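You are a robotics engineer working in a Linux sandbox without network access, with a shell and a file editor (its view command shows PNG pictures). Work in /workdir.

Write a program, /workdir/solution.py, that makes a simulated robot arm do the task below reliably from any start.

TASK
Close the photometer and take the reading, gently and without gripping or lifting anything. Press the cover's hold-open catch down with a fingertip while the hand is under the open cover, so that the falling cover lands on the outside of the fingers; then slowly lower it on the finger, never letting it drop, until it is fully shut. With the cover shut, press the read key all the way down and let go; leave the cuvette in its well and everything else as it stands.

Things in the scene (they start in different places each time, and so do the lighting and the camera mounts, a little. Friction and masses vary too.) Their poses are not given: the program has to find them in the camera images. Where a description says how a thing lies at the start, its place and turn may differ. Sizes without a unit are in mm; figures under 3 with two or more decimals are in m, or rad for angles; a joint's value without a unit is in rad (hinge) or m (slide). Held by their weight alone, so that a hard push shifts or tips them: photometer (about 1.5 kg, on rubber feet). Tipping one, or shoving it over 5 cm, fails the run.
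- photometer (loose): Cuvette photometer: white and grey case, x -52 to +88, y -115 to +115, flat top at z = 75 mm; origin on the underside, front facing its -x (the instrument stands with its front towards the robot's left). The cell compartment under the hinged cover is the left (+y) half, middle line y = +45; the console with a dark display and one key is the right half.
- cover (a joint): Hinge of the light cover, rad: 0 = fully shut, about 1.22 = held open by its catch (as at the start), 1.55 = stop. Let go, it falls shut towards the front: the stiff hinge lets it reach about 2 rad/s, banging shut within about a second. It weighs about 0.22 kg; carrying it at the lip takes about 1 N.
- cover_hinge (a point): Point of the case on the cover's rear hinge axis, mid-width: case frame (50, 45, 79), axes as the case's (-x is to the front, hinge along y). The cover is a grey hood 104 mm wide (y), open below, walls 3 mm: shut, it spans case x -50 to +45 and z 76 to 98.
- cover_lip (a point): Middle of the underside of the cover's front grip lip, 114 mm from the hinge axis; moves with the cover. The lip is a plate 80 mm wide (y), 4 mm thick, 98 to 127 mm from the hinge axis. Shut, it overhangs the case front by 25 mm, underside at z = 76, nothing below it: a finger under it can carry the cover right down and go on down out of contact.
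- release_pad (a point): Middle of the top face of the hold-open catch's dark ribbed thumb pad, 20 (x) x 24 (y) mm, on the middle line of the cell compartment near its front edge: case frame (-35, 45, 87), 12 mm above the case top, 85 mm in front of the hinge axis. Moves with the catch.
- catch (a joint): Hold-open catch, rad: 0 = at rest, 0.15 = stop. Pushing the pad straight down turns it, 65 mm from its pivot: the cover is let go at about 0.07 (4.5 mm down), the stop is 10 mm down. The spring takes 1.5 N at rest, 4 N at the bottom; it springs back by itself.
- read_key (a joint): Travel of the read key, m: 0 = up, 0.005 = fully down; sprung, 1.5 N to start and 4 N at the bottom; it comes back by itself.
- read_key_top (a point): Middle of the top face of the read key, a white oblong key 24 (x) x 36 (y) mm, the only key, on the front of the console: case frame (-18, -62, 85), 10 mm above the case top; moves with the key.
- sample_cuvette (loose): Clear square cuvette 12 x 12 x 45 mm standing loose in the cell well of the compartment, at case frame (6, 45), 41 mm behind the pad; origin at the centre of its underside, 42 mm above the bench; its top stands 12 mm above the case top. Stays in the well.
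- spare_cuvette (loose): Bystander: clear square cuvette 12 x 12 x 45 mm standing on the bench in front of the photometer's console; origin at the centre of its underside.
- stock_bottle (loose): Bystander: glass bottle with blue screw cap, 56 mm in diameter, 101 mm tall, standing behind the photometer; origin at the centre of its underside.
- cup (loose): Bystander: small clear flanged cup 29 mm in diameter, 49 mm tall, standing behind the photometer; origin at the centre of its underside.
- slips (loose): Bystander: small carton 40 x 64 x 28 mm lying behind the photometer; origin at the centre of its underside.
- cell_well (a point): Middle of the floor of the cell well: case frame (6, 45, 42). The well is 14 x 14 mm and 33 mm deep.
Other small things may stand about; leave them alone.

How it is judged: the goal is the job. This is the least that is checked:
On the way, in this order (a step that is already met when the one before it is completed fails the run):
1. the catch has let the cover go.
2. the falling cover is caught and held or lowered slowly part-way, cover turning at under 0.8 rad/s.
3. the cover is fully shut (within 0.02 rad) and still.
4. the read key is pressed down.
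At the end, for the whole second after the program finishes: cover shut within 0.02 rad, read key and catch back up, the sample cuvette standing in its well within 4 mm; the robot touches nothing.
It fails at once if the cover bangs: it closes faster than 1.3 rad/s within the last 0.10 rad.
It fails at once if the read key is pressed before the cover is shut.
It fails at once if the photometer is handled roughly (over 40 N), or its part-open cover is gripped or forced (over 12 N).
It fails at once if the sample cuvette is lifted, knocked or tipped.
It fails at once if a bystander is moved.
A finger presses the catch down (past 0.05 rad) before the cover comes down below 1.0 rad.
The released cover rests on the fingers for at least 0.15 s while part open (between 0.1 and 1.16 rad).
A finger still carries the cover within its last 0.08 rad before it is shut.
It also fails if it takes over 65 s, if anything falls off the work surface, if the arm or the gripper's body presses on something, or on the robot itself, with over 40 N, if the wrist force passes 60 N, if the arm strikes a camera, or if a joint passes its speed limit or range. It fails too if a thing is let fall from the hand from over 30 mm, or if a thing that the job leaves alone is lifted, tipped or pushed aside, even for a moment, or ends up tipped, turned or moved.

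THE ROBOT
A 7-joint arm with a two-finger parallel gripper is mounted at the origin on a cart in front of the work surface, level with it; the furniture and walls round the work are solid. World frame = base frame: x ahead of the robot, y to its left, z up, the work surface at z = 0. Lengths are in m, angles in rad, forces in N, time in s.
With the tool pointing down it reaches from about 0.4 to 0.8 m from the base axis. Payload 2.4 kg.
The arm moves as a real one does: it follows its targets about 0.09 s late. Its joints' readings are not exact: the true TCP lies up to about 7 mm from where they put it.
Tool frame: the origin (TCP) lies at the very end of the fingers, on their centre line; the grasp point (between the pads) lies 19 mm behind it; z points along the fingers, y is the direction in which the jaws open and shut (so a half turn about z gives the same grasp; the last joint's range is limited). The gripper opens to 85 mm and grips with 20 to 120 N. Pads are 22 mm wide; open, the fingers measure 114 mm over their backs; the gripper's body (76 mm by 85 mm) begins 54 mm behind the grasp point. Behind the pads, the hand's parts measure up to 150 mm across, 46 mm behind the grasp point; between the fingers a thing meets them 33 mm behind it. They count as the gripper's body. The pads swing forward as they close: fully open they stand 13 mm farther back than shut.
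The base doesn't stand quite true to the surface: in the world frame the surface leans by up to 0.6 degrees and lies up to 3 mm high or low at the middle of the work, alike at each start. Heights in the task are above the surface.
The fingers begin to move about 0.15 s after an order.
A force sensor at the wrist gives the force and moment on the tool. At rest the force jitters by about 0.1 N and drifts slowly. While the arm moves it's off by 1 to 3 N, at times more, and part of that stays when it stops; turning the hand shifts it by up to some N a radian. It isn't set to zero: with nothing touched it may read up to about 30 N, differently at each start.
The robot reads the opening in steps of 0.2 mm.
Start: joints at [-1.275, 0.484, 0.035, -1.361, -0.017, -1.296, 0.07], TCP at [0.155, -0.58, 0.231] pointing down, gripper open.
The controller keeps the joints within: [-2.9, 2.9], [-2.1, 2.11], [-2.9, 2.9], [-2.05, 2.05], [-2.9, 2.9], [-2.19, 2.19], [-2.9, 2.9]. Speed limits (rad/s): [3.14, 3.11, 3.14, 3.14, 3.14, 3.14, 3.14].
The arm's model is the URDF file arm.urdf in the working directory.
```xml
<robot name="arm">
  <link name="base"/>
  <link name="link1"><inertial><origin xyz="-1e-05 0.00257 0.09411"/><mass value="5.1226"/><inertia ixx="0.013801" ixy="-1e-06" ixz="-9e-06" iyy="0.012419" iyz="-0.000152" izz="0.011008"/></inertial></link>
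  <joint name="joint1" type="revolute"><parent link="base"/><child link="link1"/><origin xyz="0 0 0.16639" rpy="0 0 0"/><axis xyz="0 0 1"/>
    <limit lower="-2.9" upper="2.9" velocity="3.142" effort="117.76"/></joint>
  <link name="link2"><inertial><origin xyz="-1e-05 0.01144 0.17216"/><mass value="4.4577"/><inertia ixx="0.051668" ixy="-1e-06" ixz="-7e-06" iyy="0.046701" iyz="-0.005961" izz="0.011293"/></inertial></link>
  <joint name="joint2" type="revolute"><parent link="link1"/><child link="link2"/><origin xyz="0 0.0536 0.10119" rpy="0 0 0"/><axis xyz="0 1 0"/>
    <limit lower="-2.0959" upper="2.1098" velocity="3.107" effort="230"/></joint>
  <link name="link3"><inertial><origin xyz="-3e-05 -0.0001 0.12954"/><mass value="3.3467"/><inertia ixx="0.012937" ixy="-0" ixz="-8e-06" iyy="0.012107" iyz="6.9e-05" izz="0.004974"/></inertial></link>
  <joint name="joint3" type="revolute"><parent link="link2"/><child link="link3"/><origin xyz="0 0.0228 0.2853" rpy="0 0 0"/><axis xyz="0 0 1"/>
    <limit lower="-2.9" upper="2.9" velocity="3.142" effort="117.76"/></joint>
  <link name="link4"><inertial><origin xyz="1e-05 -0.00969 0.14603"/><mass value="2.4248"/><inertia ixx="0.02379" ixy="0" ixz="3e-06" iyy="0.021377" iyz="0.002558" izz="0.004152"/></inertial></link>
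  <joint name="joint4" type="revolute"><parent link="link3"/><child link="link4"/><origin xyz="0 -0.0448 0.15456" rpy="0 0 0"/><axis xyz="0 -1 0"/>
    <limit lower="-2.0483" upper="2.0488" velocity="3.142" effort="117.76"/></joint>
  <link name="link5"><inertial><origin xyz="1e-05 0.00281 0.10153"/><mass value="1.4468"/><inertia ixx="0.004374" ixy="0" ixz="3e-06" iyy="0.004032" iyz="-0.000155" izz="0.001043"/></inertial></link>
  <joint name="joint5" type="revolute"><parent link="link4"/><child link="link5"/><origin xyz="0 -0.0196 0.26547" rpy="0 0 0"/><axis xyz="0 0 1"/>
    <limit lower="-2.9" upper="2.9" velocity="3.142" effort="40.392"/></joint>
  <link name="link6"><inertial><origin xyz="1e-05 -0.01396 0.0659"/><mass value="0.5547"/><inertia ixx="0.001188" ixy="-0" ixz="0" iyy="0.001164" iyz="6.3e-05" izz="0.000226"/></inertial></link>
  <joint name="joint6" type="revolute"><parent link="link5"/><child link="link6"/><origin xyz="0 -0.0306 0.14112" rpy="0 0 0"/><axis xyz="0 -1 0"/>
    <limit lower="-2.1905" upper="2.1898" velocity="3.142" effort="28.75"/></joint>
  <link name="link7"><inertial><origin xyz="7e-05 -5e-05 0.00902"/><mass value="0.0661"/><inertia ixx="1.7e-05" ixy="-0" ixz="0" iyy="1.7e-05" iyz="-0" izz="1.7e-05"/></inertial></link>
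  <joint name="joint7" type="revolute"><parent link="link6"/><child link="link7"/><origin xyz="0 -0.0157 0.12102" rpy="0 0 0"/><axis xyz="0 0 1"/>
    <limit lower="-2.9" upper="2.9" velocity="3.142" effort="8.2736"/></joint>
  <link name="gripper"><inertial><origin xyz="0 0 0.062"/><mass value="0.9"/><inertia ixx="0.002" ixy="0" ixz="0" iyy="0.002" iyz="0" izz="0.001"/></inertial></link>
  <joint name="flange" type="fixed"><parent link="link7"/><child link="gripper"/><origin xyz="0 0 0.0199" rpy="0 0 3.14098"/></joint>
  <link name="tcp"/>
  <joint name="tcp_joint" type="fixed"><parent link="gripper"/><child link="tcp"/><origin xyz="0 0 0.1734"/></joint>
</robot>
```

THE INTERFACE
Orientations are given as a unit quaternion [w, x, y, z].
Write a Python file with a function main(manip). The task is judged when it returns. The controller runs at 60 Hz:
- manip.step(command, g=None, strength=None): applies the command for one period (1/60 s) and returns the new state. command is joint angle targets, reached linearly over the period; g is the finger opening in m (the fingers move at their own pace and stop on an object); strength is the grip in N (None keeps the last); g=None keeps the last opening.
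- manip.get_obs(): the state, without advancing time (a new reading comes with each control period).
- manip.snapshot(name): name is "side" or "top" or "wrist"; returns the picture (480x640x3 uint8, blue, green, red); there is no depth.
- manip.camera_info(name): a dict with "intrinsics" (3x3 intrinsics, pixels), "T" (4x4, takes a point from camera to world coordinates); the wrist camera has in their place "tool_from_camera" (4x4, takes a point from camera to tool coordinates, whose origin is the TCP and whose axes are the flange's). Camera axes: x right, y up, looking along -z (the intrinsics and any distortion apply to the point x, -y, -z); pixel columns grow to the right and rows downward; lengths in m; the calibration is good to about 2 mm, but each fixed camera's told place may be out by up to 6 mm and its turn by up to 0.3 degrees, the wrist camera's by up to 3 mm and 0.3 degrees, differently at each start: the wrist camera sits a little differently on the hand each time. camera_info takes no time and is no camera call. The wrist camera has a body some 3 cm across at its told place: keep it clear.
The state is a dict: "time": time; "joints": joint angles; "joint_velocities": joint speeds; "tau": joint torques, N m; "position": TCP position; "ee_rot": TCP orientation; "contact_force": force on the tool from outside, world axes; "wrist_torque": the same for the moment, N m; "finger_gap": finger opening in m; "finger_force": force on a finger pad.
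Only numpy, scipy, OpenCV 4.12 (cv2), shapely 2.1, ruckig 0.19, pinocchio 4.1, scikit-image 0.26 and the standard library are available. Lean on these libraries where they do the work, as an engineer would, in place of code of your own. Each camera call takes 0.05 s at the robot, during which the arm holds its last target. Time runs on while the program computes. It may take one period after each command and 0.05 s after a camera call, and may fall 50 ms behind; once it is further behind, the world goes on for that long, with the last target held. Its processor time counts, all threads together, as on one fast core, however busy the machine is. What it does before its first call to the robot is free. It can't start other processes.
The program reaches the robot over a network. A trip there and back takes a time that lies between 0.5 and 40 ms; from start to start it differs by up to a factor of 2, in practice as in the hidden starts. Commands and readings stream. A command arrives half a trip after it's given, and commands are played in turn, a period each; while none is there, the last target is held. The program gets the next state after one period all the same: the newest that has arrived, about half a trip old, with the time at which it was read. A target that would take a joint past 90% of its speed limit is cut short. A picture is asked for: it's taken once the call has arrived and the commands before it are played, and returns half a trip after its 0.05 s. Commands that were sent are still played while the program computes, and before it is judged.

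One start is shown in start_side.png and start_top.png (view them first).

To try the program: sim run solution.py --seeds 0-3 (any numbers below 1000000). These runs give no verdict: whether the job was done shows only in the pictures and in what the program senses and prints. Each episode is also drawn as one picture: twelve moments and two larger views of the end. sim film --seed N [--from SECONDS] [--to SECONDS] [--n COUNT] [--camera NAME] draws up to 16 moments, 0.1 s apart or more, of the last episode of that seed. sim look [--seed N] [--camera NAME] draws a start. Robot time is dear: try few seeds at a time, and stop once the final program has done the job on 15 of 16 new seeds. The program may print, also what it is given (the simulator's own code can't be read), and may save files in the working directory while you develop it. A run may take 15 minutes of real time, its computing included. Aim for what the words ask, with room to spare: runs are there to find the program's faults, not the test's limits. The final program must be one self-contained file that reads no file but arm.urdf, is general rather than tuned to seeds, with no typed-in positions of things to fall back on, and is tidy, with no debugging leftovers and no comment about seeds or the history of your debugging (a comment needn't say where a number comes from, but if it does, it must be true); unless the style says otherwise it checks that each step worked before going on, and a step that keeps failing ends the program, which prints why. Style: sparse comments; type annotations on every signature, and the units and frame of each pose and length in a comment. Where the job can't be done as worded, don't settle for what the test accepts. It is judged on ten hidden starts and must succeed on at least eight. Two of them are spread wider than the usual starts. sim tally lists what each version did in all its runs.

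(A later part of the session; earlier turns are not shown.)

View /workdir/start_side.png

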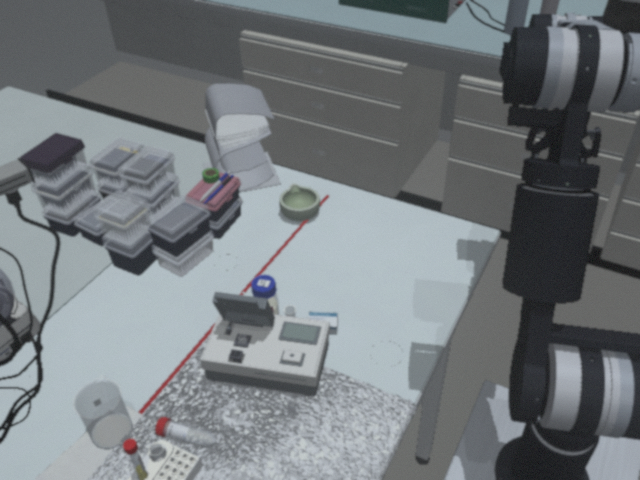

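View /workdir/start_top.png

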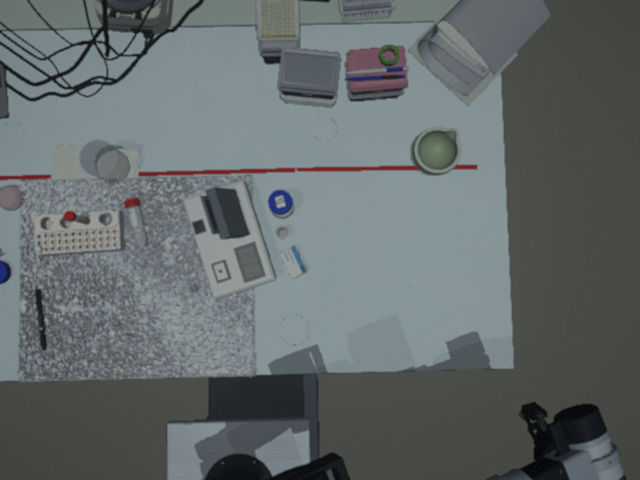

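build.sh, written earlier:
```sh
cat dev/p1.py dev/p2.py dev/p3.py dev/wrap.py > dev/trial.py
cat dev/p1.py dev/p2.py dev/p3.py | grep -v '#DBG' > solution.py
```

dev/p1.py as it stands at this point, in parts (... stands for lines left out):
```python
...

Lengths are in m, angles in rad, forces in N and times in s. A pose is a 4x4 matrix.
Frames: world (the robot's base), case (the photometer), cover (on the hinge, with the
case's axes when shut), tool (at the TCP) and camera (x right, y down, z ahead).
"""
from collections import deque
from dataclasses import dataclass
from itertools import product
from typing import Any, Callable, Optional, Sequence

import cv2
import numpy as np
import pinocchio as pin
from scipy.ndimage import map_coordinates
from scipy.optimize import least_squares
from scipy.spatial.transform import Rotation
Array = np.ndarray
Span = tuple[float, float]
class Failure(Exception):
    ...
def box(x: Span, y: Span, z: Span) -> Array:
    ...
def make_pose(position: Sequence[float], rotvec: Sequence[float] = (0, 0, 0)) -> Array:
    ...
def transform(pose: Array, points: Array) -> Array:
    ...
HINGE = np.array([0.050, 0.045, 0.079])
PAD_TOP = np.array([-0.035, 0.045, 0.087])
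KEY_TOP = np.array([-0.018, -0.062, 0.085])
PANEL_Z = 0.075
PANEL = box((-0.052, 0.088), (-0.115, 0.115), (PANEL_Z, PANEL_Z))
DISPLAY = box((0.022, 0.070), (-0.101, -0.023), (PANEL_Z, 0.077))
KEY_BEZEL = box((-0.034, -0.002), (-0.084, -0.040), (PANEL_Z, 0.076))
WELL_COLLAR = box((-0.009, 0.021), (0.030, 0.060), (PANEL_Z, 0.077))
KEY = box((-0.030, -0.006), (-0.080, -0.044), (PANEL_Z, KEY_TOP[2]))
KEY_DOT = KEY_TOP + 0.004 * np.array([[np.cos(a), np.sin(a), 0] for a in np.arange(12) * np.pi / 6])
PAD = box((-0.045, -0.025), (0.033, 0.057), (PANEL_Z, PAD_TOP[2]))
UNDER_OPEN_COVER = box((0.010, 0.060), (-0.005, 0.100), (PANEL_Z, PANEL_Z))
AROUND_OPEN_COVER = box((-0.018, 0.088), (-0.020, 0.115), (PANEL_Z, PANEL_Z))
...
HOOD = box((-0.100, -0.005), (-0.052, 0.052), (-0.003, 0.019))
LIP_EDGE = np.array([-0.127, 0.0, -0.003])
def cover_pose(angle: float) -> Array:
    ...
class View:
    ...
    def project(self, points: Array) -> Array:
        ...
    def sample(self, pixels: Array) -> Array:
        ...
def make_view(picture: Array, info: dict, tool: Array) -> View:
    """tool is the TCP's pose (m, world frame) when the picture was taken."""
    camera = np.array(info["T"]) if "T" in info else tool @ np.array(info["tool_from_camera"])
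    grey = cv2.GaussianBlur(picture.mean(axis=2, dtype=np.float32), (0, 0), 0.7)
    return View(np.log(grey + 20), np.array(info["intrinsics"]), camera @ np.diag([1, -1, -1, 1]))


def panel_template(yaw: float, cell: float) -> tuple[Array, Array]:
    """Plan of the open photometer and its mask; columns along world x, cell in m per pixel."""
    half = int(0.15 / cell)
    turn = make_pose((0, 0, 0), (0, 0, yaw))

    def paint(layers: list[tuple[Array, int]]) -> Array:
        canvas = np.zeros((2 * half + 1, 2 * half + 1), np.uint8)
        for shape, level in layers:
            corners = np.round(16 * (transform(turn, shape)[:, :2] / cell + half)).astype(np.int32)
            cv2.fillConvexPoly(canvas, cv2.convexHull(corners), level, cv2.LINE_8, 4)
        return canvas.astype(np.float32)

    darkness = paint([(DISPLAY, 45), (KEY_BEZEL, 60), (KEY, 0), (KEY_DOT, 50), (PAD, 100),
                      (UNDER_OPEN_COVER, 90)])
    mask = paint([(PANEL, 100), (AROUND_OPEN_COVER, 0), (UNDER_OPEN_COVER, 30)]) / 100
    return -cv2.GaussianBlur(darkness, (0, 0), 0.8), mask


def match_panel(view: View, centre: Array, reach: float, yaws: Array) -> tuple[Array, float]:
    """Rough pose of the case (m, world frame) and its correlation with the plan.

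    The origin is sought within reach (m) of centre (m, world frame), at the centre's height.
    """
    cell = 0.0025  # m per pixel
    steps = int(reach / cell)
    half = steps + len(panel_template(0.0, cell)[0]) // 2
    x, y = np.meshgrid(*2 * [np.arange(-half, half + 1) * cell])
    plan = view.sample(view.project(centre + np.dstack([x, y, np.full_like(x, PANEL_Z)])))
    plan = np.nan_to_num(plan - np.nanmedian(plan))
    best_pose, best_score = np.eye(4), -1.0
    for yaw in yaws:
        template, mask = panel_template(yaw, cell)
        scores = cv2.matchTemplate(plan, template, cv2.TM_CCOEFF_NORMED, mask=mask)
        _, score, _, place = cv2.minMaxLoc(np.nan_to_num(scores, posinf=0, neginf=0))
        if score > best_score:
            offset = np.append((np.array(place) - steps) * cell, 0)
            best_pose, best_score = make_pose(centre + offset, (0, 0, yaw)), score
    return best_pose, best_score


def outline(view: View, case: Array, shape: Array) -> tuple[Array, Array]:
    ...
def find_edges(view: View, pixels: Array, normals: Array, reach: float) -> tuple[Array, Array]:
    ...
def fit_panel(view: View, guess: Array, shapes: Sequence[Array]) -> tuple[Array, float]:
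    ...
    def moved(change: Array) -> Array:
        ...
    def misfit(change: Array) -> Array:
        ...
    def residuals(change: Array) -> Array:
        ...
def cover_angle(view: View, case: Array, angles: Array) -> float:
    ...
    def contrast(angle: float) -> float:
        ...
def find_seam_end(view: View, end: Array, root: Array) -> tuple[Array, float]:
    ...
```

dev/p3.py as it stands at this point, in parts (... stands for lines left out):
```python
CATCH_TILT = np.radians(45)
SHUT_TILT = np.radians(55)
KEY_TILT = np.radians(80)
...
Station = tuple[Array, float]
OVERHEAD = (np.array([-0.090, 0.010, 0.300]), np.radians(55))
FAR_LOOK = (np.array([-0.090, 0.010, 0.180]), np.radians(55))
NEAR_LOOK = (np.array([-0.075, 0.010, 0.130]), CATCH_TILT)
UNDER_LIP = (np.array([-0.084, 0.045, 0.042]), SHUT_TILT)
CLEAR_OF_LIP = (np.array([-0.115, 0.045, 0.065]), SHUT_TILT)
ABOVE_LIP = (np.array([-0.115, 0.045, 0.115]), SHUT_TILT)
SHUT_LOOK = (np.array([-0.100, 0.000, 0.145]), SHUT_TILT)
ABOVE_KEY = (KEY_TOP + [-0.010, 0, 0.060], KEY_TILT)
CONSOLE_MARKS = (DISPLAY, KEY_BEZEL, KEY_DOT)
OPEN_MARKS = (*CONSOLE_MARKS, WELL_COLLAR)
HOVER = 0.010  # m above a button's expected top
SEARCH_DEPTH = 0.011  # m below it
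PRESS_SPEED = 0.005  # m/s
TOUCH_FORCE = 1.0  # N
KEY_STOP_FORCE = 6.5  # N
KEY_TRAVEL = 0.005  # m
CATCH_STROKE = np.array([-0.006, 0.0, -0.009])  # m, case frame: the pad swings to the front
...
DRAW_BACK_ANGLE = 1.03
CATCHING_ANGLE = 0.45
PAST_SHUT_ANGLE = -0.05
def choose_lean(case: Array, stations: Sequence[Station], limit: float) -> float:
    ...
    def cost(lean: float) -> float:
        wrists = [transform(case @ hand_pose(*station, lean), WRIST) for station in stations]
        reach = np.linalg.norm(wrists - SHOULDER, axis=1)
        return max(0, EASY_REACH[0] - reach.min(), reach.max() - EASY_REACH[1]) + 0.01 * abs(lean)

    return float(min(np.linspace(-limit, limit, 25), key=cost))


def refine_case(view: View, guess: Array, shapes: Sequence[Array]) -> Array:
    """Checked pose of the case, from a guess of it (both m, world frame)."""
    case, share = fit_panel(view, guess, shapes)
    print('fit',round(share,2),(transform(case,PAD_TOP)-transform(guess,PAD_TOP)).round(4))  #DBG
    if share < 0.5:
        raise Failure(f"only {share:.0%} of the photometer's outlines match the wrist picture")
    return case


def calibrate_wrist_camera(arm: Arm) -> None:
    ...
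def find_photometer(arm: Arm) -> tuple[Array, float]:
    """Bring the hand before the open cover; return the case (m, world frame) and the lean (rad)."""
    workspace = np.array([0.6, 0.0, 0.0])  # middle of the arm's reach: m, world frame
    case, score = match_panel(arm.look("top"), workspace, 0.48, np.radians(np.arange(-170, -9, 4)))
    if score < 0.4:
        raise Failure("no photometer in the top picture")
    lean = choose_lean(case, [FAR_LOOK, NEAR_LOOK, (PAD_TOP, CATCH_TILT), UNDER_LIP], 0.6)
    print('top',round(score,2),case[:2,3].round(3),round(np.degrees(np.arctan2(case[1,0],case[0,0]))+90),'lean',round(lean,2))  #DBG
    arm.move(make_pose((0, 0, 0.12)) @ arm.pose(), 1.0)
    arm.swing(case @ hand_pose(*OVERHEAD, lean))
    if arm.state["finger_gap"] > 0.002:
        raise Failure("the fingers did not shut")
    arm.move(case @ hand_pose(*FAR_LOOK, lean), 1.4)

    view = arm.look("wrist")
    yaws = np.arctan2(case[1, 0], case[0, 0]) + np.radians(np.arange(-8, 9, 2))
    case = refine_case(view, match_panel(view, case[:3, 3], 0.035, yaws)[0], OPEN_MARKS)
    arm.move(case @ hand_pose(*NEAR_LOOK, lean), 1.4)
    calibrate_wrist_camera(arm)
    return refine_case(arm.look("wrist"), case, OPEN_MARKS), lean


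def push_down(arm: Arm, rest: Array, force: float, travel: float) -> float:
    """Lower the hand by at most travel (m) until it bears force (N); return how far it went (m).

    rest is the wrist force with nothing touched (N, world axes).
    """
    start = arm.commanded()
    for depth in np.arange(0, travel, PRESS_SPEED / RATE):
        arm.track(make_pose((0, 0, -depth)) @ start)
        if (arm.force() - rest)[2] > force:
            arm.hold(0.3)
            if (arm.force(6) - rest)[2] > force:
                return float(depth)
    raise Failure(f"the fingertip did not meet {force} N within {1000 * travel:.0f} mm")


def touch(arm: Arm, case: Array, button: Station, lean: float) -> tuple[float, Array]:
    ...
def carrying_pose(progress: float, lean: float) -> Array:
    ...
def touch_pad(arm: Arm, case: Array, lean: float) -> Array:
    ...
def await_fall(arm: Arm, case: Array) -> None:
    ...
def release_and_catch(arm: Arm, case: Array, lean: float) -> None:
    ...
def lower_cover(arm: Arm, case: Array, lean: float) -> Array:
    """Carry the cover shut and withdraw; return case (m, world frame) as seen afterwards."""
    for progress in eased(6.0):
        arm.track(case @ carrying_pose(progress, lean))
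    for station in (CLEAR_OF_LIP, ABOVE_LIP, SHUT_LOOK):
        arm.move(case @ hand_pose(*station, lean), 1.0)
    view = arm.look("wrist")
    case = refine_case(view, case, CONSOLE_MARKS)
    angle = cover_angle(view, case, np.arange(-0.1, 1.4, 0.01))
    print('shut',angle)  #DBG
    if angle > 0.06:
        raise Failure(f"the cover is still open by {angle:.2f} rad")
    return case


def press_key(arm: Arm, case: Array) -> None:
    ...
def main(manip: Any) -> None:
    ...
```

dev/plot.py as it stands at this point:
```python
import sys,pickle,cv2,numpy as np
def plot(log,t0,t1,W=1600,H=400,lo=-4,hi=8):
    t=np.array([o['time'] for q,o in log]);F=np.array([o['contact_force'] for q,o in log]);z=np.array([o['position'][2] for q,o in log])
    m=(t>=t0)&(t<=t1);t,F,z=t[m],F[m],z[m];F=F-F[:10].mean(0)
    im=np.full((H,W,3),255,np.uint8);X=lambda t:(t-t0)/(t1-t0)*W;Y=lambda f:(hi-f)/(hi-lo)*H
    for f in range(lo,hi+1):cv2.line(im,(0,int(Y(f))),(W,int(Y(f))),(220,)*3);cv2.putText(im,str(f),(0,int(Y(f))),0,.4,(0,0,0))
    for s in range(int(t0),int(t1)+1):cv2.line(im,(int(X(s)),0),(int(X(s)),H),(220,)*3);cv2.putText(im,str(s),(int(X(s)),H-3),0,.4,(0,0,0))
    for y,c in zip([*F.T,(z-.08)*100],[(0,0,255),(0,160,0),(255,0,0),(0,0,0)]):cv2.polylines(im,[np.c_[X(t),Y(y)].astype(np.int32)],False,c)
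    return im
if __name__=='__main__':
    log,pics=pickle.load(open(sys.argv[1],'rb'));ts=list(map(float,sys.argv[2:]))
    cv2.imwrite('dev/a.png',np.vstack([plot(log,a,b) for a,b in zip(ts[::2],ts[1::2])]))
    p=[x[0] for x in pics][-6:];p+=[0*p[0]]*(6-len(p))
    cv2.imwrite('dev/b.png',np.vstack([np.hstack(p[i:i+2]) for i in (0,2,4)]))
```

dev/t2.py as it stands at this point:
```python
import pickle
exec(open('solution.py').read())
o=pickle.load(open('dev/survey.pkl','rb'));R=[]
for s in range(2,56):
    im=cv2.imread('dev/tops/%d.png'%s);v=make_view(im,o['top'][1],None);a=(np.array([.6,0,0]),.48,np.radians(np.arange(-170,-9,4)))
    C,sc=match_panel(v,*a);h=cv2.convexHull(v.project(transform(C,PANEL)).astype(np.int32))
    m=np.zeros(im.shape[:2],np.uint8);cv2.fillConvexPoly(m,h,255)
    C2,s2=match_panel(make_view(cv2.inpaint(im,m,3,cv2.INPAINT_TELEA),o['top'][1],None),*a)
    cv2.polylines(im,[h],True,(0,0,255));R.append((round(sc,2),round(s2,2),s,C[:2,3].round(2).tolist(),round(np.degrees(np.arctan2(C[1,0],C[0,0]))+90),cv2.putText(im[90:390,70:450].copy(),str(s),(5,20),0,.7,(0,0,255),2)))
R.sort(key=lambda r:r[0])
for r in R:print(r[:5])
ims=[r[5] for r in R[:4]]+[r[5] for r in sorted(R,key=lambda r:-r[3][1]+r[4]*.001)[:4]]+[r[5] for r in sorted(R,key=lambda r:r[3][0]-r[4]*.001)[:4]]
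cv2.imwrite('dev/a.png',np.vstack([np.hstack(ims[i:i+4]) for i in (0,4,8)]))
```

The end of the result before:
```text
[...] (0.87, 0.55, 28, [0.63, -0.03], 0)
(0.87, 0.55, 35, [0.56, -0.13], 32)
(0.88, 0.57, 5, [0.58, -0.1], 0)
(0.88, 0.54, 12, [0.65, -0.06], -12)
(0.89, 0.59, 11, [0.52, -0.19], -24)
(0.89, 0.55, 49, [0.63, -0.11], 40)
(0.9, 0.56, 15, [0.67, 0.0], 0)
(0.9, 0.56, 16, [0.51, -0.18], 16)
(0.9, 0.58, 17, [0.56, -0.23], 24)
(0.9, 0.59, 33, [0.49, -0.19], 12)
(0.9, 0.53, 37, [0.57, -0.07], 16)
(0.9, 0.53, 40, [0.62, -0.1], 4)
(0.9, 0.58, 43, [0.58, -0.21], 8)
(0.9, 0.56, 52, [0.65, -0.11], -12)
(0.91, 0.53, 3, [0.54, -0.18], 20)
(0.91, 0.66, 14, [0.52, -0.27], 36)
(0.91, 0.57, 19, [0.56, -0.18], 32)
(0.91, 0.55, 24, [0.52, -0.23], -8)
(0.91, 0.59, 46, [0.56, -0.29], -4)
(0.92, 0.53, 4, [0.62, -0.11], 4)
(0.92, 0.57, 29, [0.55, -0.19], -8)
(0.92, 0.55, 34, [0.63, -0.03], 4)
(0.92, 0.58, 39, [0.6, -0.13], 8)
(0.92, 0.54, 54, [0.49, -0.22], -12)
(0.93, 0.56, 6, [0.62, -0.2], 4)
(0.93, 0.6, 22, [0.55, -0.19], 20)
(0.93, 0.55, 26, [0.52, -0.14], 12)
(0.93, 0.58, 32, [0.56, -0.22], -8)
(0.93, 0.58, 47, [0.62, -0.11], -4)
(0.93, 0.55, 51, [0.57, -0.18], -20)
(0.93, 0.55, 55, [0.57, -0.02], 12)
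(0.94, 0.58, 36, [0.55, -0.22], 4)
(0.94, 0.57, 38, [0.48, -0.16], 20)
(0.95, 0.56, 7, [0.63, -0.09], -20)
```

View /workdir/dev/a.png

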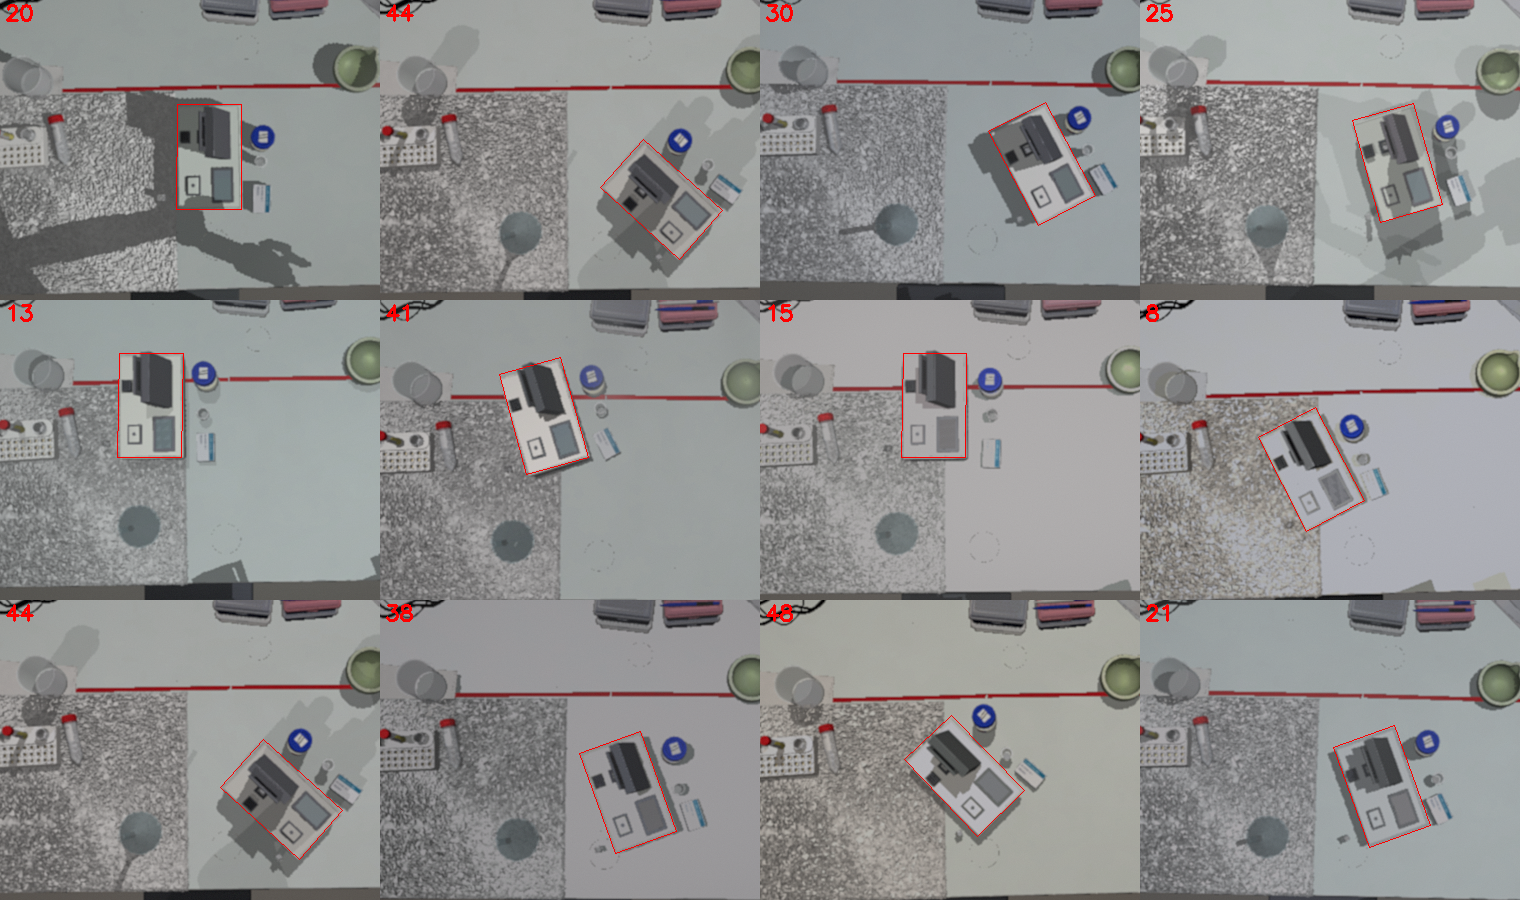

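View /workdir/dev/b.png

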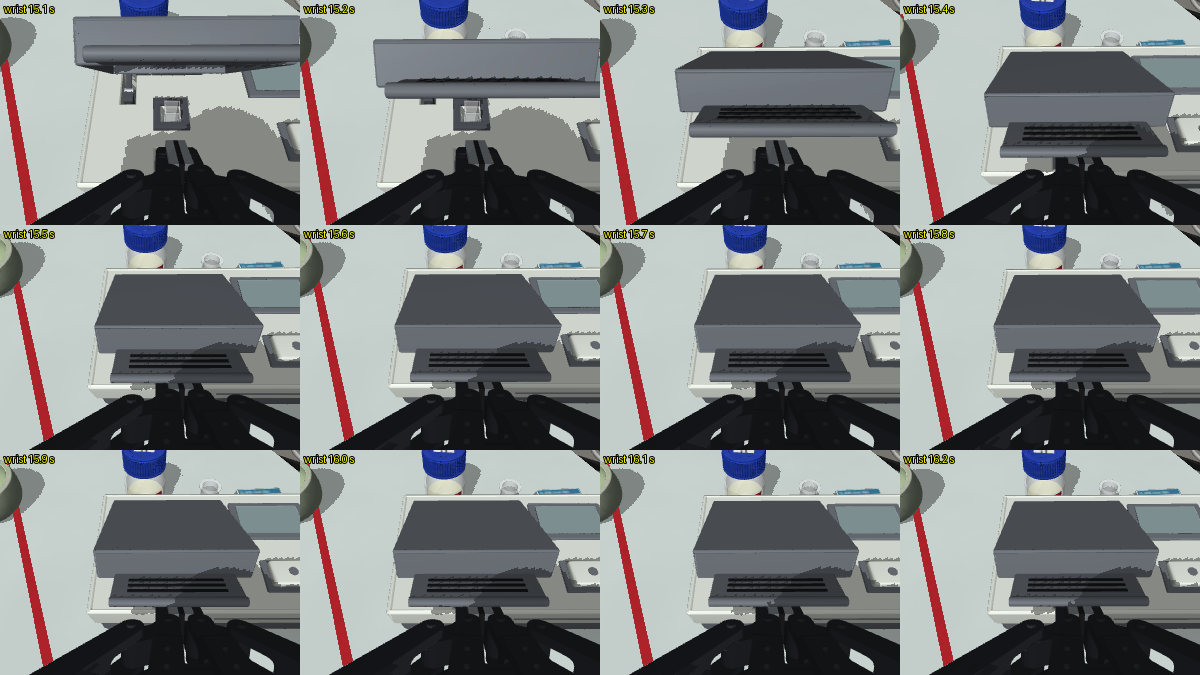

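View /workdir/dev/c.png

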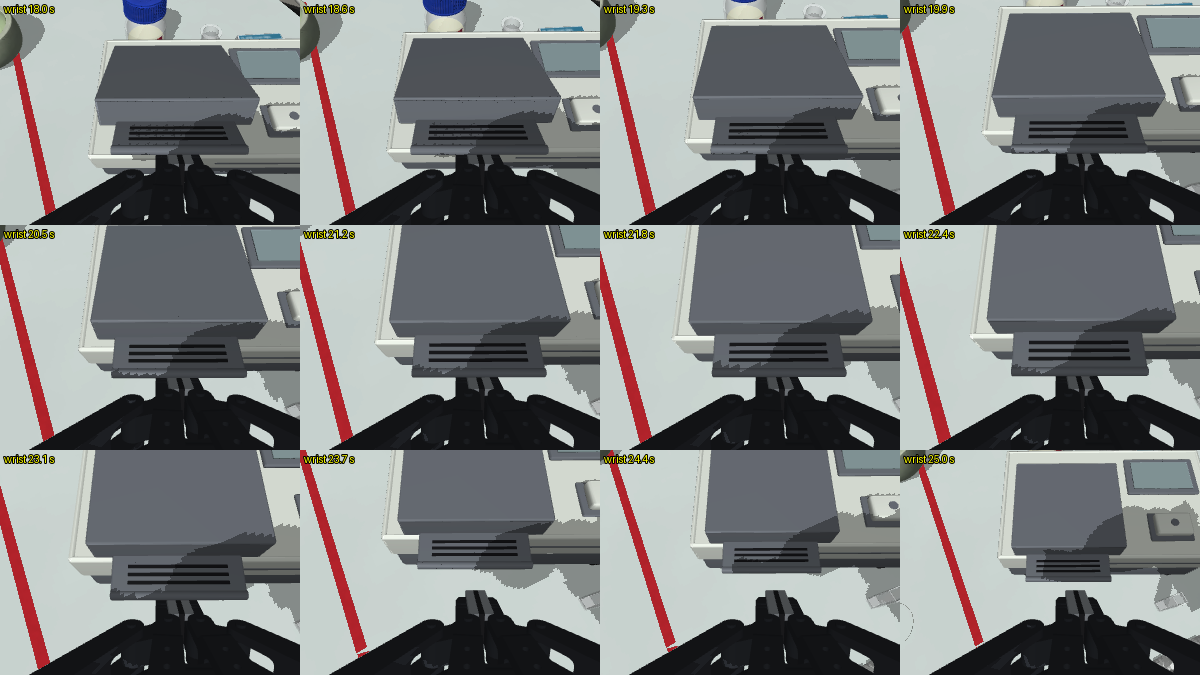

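```bash
cd /workdir; python3 - <<'E'
s=open('dev/p1.py').read()
if 'def detail' not in s:
    s=s.replace('''def panel_template(''','''def detail(plan: Array) -> Array:
    """The plan without its broad shading, so that shadows count for little."""
    return plan - cv2.GaussianBlur(plan, (0, 0), 4)


def panel_template(''').replace("return -cv2.GaussianBlur(darkness, (0, 0), 0.8), mask","return -detail(cv2.GaussianBlur(darkness, (0, 0), 0.8)), mask").replace("plan = np.nan_to_num(plan - np.nanmedian(plan))","plan = detail(np.nan_to_num(plan - np.nanmedian(plan)))")
open('dev/p1.py','w').write(s)
s=open('dev/p3.py').read()
a=s.index("def refine_case");b=s.index("def push_down")
s=s[:a]+'''def inspect(arm: Arm, guess: Array, station: Station, lean: float, shapes: Sequence[Array],
            rough: bool = False) -> tuple[Array, View]:
    """Go to the station and refine a guess of the case's pose (both m, world frame)."""
    point, tilt = station
    for offset in VIEW_OFFSETS:
        arm.move(guess @ hand_pose(point + offset, tilt, lean), 1.4)
        view, start = arm.look("wrist"), guess
        if rough:
            yaws = np.arctan2(guess[1, 0], guess[0, 0]) + np.radians(np.arange(-8, 9, 2))
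            start, _ = match_panel(view, guess[:3, 3], 0.03, yaws)
        case, share = fit_panel(view, start, shapes)
        print('fit',round(share,2),(transform(case,PAD_TOP)-transform(guess,PAD_TOP)).round(4))  #DBG
        if share > 0.55:
            return case, view
    raise Failure("the photometer's outlines do not match the wrist pictures")


def sight_fingertips(arm: Arm) -> tuple[Array, float]:
    """Camera shift (m, tool frame) that explains where the fingertips appear, and its score."""
    view, tool = arm.look("wrist"), arm.pose()
    end = transform(tool, TIP_UPPER_EDGE)
    pixel, score = find_seam_end(view, end, transform(tool, LANDING_SPOT))
    ray = view.camera[:3, :3] @ np.linalg.solve(view.intrinsics, np.append(pixel, 1))
    sight = end - view.camera[:3, 3]
    print('seam',pixel.round(),round(score,2),end=' ')  #DBG
    return (sight - ray * (sight @ ray) / (ray @ ray)) @ tool[:3, :3], score


def find_photometer(arm: Arm) -> tuple[Array, float]:
    """Bring the hand before the open cover; return the case (m, world frame) and the lean (rad)."""
    workspace = np.array([0.6, 0.0, 0.0])  # middle of the arm's reach: m, world frame
    case, score = match_panel(arm.look("top"), workspace, 0.48, np.radians(np.arange(-165, -14, 3)))
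    if score < 0.4:
        raise Failure("no photometer in the top picture")
    lean = choose_lean(case, [FAR_LOOK, NEAR_LOOK, (PAD_TOP, CATCH_TILT), UNDER_LIP], 0.6)
    print('top',round(score,2),case[:2,3].round(3),round(np.degrees(np.arctan2(case[1,0],case[0,0]))+90),'lean',round(lean,2))  #DBG
    arm.move(make_pose((0, 0, 0.12)) @ arm.commanded(), 1.0)
    arm.swing(case @ hand_pose(*OVERHEAD, lean))
    if arm.state["finger_gap"] > 0.002:
        raise Failure("the fingers did not shut")

    sightings = [sight_fingertips(arm)]
    case, _ = inspect(arm, case, FAR_LOOK, lean, OPEN_MARKS, rough=True)
    sightings.append(sight_fingertips(arm))
    arm.move(case @ hand_pose(*NEAR_LOOK, lean), 1.4)
    sightings.append(sight_fingertips(arm))
    arm.camera_shift, score = max(sightings, key=itemgetter(1))
    if score < 0.55:
        raise Failure("the shut fingertips are not visible in the wrist pictures")
    case, _ = inspect(arm, case, NEAR_LOOK, lean, OPEN_MARKS)
    return case, lean


'''+s[b:]
s=s.replace("(CLEAR_OF_LIP, ABOVE_LIP, SHUT_LOOK)","(CLEAR_OF_LIP, ABOVE_LIP)").replace('''    view = arm.look("wrist")
    case = refine_case(view, case, CONSOLE_MARKS)
''','''    case, view = inspect(arm, case, SHUT_LOOK, lean, CONSOLE_MARKS)
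''').replace("KEY_TILT)\n\nCONSOLE","KEY_TILT)\nVIEW_OFFSETS = ((0, 0, 0), (-0.01, -0.025, 0.02), (-0.01, 0.025, 0.04))  # m, case frame\n\nCONSOLE")
open('dev/p3.py','w').write(s)
E
sh dev/build.sh; sed -i 's/np.arange(-170,-9,4)/np.arange(-165,-14,3)/' dev/t2.py; python3 dev/t2.py > dev/o.txt; head -6 dev/o.txt; sort -t, -k2 -r dev/o.txt | head -2
cat > dev/an.py <<'E'
import sys,re
exec(open('dev/plot.py').read().split("if __name__")[0])
txt=open(sys.argv[1]).read();P=[];I=[]
for blk in re.split(r'(?m)^(?=seed \d+:)',txt):
    m=re.search(r'dev/logs/\d+.pkl',blk);d=re.findall(r'draw ([\d.]+)',blk)
    if not(m and d):continue
    log,pics=pickle.load(open(m[0],'rb'));t=float(d[0]);n=blk.split(':')[0]
    P.append(cv2.putText(plot(log,t-2,t+11,800,240,-3,6),n,(300,20),0,.7,(0,0,0)))
    I.append(cv2.putText(cv2.resize(np.hstack([pics[-2][0],pics[-1][0]]),(800,300),interpolation=cv2.INTER_AREA),n,(5,20),0,.7,(0,0,255),2))
for A,f in((P,'a'),(I,'b')):
    if len(A)%2:A.append(0*A[0])
    cv2.imwrite(f'dev/{f}.png',np.vstack([np.hstack(A[i:i+2]) for i in range(0,len(A),2)]))
E
sim run dev/trial.py --seeds 44,48,13,2 | tee dev/o.txt; python3 dev/an.py dev/o.txt
```

View /workdir/dev/a.png

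View /workdir/dev/b.png

```text
(0.64, 0.48, 21, [0.49, -0.15], 21)
(0.64, 0.44, 31, [0.67, -0.09], 27)
(0.69, 0.46, 5, [0.59, -0.1], 3)
(0.69, 0.45, 12, [0.65, -0.06], -9)
(0.7, 0.47, 18, [0.57, -0.1], 0)
(0.7, 0.46, 27, [0.6, -0.18], 24)
(0.83, 0.5, 47, [0.62, -0.11], -3)
(0.82, 0.5, 14, [0.52, -0.26], 39)
seed 44: stopped at 10.74 s: the program stopped with an error, or used up its computing time (10.74 s, 1.36 s of it while the program computed)
  peaks (forces smoothed over 0.04 s; joint_speed as a share of its limit): {'wrist_N': 0.69, 'joint_speed': 0.35}
  printed:
    Traceback (most recent call last):
      File "/workdir/dev/trial.py", line 598, in main
        try:_main(p)
            ~~~~~^^^
      File "/workdir/dev/trial.py", line 576, in main
        case, lean = find_photometer(arm)
                     ~~~~~~~~~~~~~~~^^^^^
      File "/workdir/dev/trial.py", line 454, in find_photometer
        arm.camera_shift, score = max(sightings, key=itemgetter(1))
                                                     ^^^^^^^^^^
    NameError: name 'itemgetter' is not defined
    dev/logs/456470.pkl
    top 0.81 [ 0.445 -0.242] 45 lean 0.6
    seam [371. 293.] 0.92 fit 0.85 [-0.0046  0.0005  0.0012]
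    seam [371. 293.] 0.92 seam [371. 293.] 0.94 
seed 48: stopped at 10.22 s: the program stopped with an error, or used up its computing time (10.22 s, 1.32 s of it while the program computed)
  peaks (forces smoothed over 0.04 s; joint_speed as a share of its limit): {'wrist_N': 0.74, 'joint_speed': 0.32}
  printed:
    Traceback (most recent call last):
      File "/workdir/dev/trial.py", line 598, in main
        try:_main(p)
            ~~~~~^^^
      File "/workdir/dev/trial.py", line 576, in main
        case, lean = find_photometer(arm)
                     ~~~~~~~~~~~~~~~^^^^^
      File "/workdir/dev/trial.py", line 454, in find_photometer
        arm.camera_shift, score = max(sightings, key=itemgetter(1))
                                                     ^^^^^^^^^^
    NameError: name 'itemgetter' is not defined
    dev/logs/447123.pkl
    top 0.75 [ 0.515 -0.082] 45 lean 0.55
    seam [371. 281.] 0.93 fit 0.84 [ 0.0023 -0.0023  0.0039]
    seam [371. 280.] 0.91 seam [371. 280.] 0.91 
seed 13: stopped at 10.38 s: the program stopped with an error, or used up its computing time (10.38 s, 1.34 s of it while the program computed)
  peaks (forces smoothed over 0.04 s; joint_speed as a share of its limit): {'wrist_N': 0.71, 'joint_speed': 0.32}
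  printed:
    Traceback (most recent call last):
      File "/workdir/dev/trial.py", line 598, in main
        try:_main(p)
            ~~~~~^^^
      File "/workdir/dev/trial.py", line 576, in main
        case, lean = find_photometer(arm)
                     ~~~~~~~~~~~~~~~^^^^^
      File "/workdir/dev/trial.py", line 454, in find_photometer
        arm.camera_shift, score = max(sightings, key=itemgetter(1))
                                                     ^^^^^^^^^^
    NameError: name 'itemgetter' is not defined
    dev/logs/454406.pkl
    top 0.76 [0.652 0.045] 0 lean 0.0
    seam [383. 292.] 0.85 fit 0.91 [-0.0048 -0.0046  0.0069]
    seam [382. 291.] 0.85 seam [383. 292.] 0.88 
seed 2: stopped at 10.31 s: the program stopped with an error, or used up its computing time (10.31 s, 1.32 s of it while the program computed)
  peaks (forces smoothed over 0.04 s; joint_speed as a share of its limit): {'wrist_N': 0.69, 'joint_speed': 0.32}
  printed:
    Traceback (most recent call last):
      File "/workdir/dev/trial.py", line 598, in main
        try:_main(p)
            ~~~~~^^^
      File "/workdir/dev/trial.py", line 576, in main
        case, lean = find_photometer(arm)
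                     ~~~~~~~~~~~~~~~^^^^^
      File "/workdir/dev/trial.py", line 454, in find_photometer
        arm.camera_shift, score = max(sightings, key=itemgetter(1))
                                                     ^^^^^^^^^^
    NameError: name 'itemgetter' is not defined
    dev/logs/440424.pkl
    top 0.8 [ 0.607 -0.28 ] -24 lean 0.0
    seam [378. 296.] 0.88 fit 0.93 [-0.0059 -0.0011  0.0021]
    seam [378. 296.] 0.89 seam [378. 296.] 0.86 
seed 2 drawn, picture: /workdir/pics/film_18_2.png
seed 13 drawn, picture: /workdir/pics/film_18_13.png
seed 44 drawn, picture: /workdir/pics/film_18_44.png
seed 48 drawn, picture: /workdir/pics/film_18_48.png
4 run
Traceback (most recent call last):
  File "/workdir/dev/an.py", line 12, in <module>
    cv2.imwrite(f'dev/{f}.png',np.vstack([np.hstack(A[i:i+2]) for i in range(0,len(A),2)]))
                               ~~~~~~~~~^^^^^^^^^^^^^^^^^^^^^^^^^^^^^^^^^^^^^^^^^^^^^^^^^^
ValueError: need at least one array to concatenate
```

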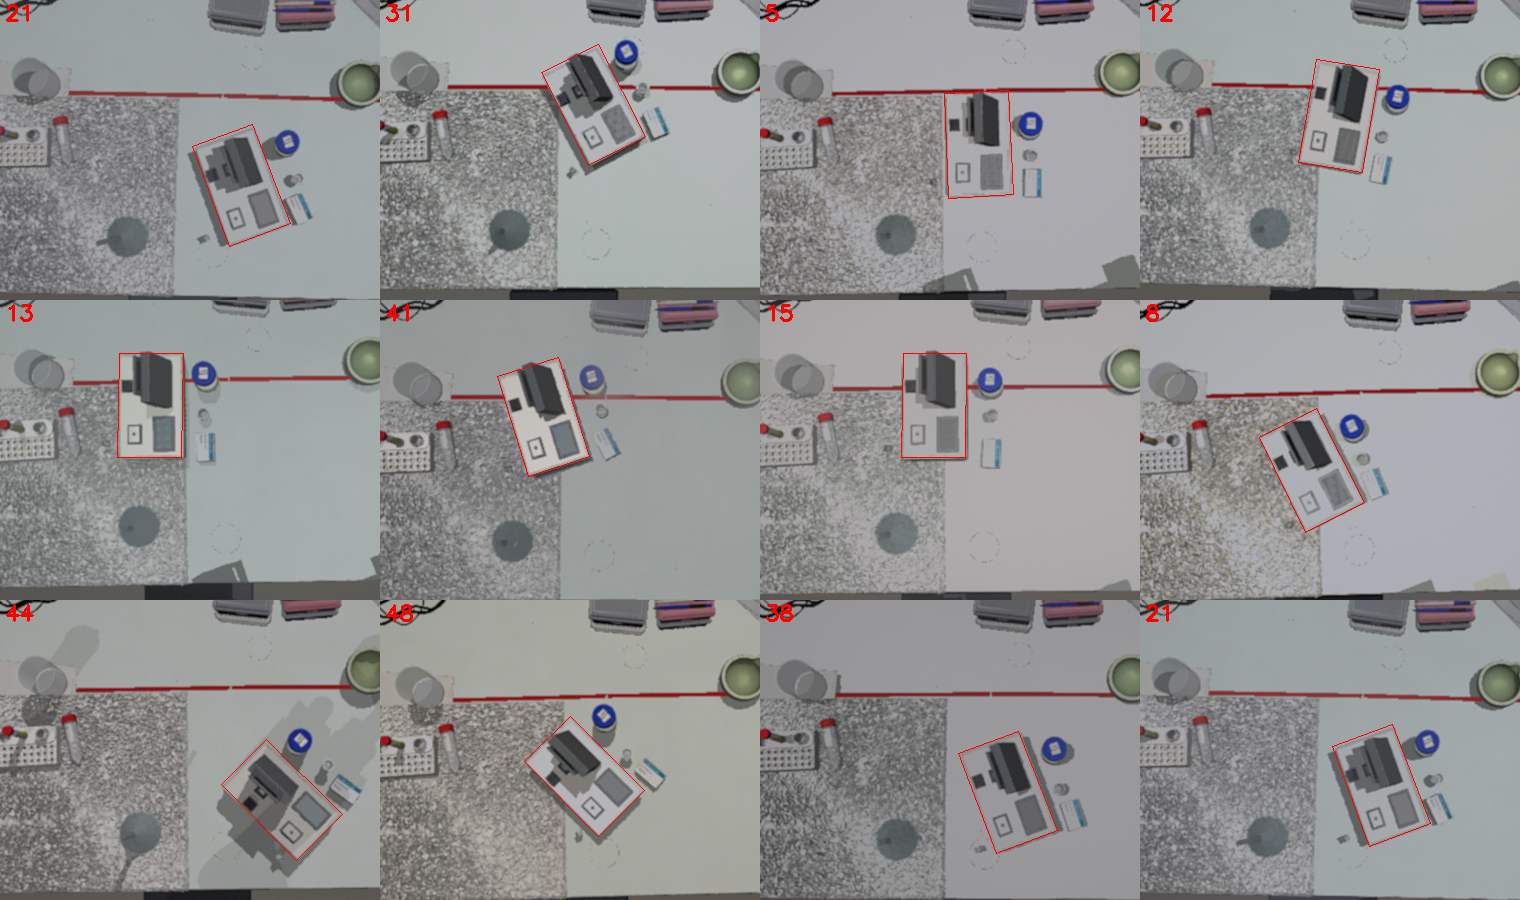

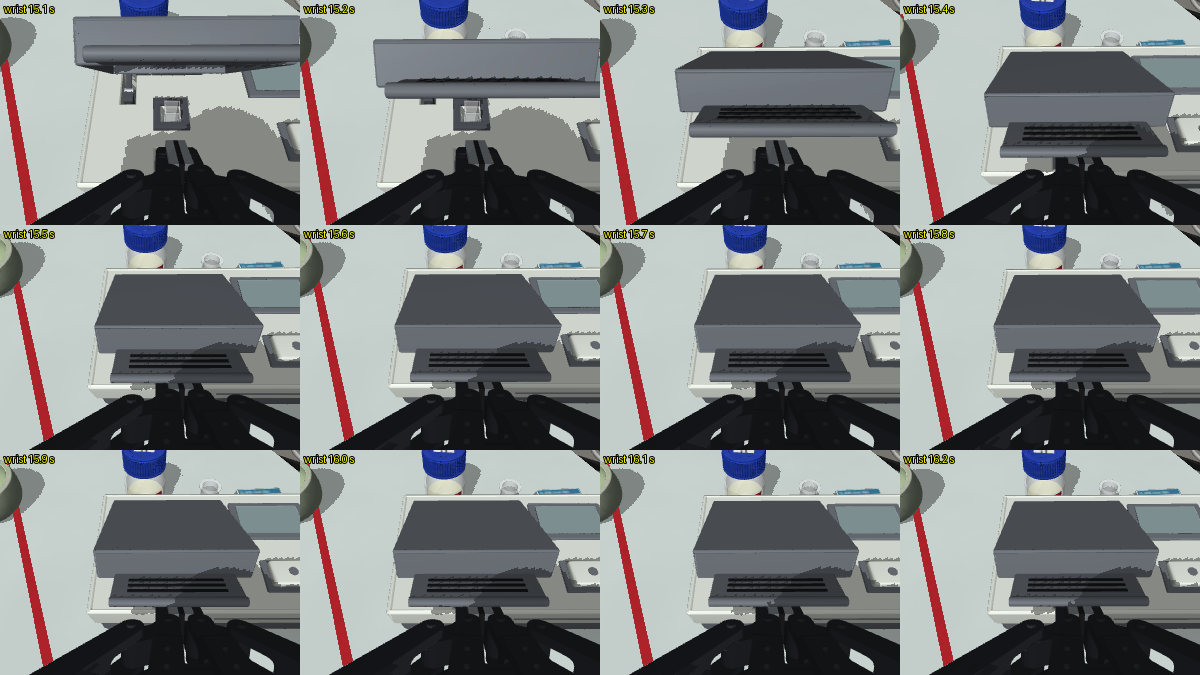

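```bash
cd /workdir; grep -q 'import itemgetter' dev/p1.py || sed -i 's/^from itertools import product/&\nfrom operator import itemgetter/' dev/p1.py; sed -i 's/if score < 0.4:/if score < 0.5:/' dev/p3.py; sh dev/build.sh; sim run dev/trial.py --seeds 44,48,13,2 | tee dev/o.txt; python3 dev/an.py dev/o.txt
```

View /workdir/dev/a.png

View /workdir/dev/b.png

```text
seed 44: ran (41.06 s, 1.46 s of it while the program computed)
  peaks (forces smoothed over 0.04 s; joint_speed as a share of its limit): {'wrist_N': 9.76, 'joint_speed': 0.35}
  printed:
    dev/logs/456470.pkl
    top 0.81 [ 0.445 -0.242] 45 lean 0.6
    seam [371. 293.] 0.92 fit 0.85 [-0.0046  0.0005  0.0012]
    seam [371. 293.] 0.92 seam [371. 293.] 0.94 fit 0.84 [ 0.0003 -0.0025  0.0038]
    rise -0.0047
     fall 0.08 1.14 fall 0.16 1.1 fall 0.24 1.06 fall 0.32 1.0 draw 18.875
    caught 0.43
    fit 0.91 [-0.0009  0.0001 -0.0004]
    shut -0.01000000000000005
    key 0.45 0.0025 0.0058 [-0.1  2.7  9.3]
    Cover shut and reading taken.
seed 48: ran (40.36 s, 1.43 s of it while the program computed)
  peaks (forces smoothed over 0.04 s; joint_speed as a share of its limit): {'wrist_N': 9.64, 'joint_speed': 0.32}
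  printed:
    dev/logs/447123.pkl
    top 0.75 [ 0.515 -0.082] 45 lean 0.55
    seam [371. 281.] 0.93 fit 0.84 [ 0.0023 -0.0023  0.0039]
    seam [371. 280.] 0.91 seam [371. 280.] 0.91 fit 0.83 [-0.002   0.0007  0.0017]
    rise -0.0034
     fall 0.07 1.1 fall 0.15 1.06 fall 0.22 1.02 draw 18.0083
    caught 0.43
    fit 0.91 [-0.0013  0.0009  0.0001]
    shut -0.01000000000000005
    key 0.3 0.0015 0.0057 [-1.4  1.9  9.3]
    Cover shut and reading taken.
seed 13: ran (40.42 s, 1.39 s of it while the program computed)
  peaks (forces smoothed over 0.04 s; joint_speed as a share of its limit): {'wrist_N': 9.29, 'joint_speed': 0.32}
  printed:
    dev/logs/454406.pkl
    top 0.76 [0.652 0.045] 0 lean 0.0
    seam [383. 292.] 0.85 fit 0.91 [-0.0048 -0.0046  0.0069]
    seam [382. 291.] 0.85 seam [383. 292.] 0.88 fit 0.84 [ 0.0024 -0.002   0.0009]
    rise -0.0054
     fall 0.08 1.06 fall 0.17 1.0 draw 18.5083
    caught 0.32
    fit 0.95 [-0.0003  0.0005 -0.001 ]
    shut -5.551115123125783e-17
    key -0.0 0.0033 0.0055 [-2.5  0.3  8.9]
    Cover shut and reading taken.
seed 2: ran (39.94 s, 1.43 s of it while the program computed)
  peaks (forces smoothed over 0.04 s; joint_speed as a share of its limit): {'wrist_N': 8.7, 'joint_speed': 0.32}
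  printed:
    dev/logs/440424.pkl
    top 0.8 [ 0.607 -0.28 ] -24 lean 0.0
    seam [378. 296.] 0.88 fit 0.93 [-0.0059 -0.0011  0.0021]
    seam [378. 296.] 0.89 seam [378. 296.] 0.86 fit 0.9 [-0.0006 -0.0034  0.002 ]
    rise -0.0027
     fall 0.07 1.1 fall 0.16 1.04 fall 0.24 0.96 draw 17.975
    caught 0.43
    fit 0.97 [-0.0003  0.0002 -0.0011]
    shut -5.551115123125783e-17
    key -0.0 0.0032 0.0054 [-1.8  1.   8.4]
    Cover shut and reading taken.
seed 2 drawn, picture: /workdir/pics/film_22_2.png
seed 13 drawn, picture: /workdir/pics/film_22_13.png
seed 44 drawn, picture: /workdir/pics/film_22_44.png
seed 48 drawn, picture: /workdir/pics/film_22_48.png
4 run
```

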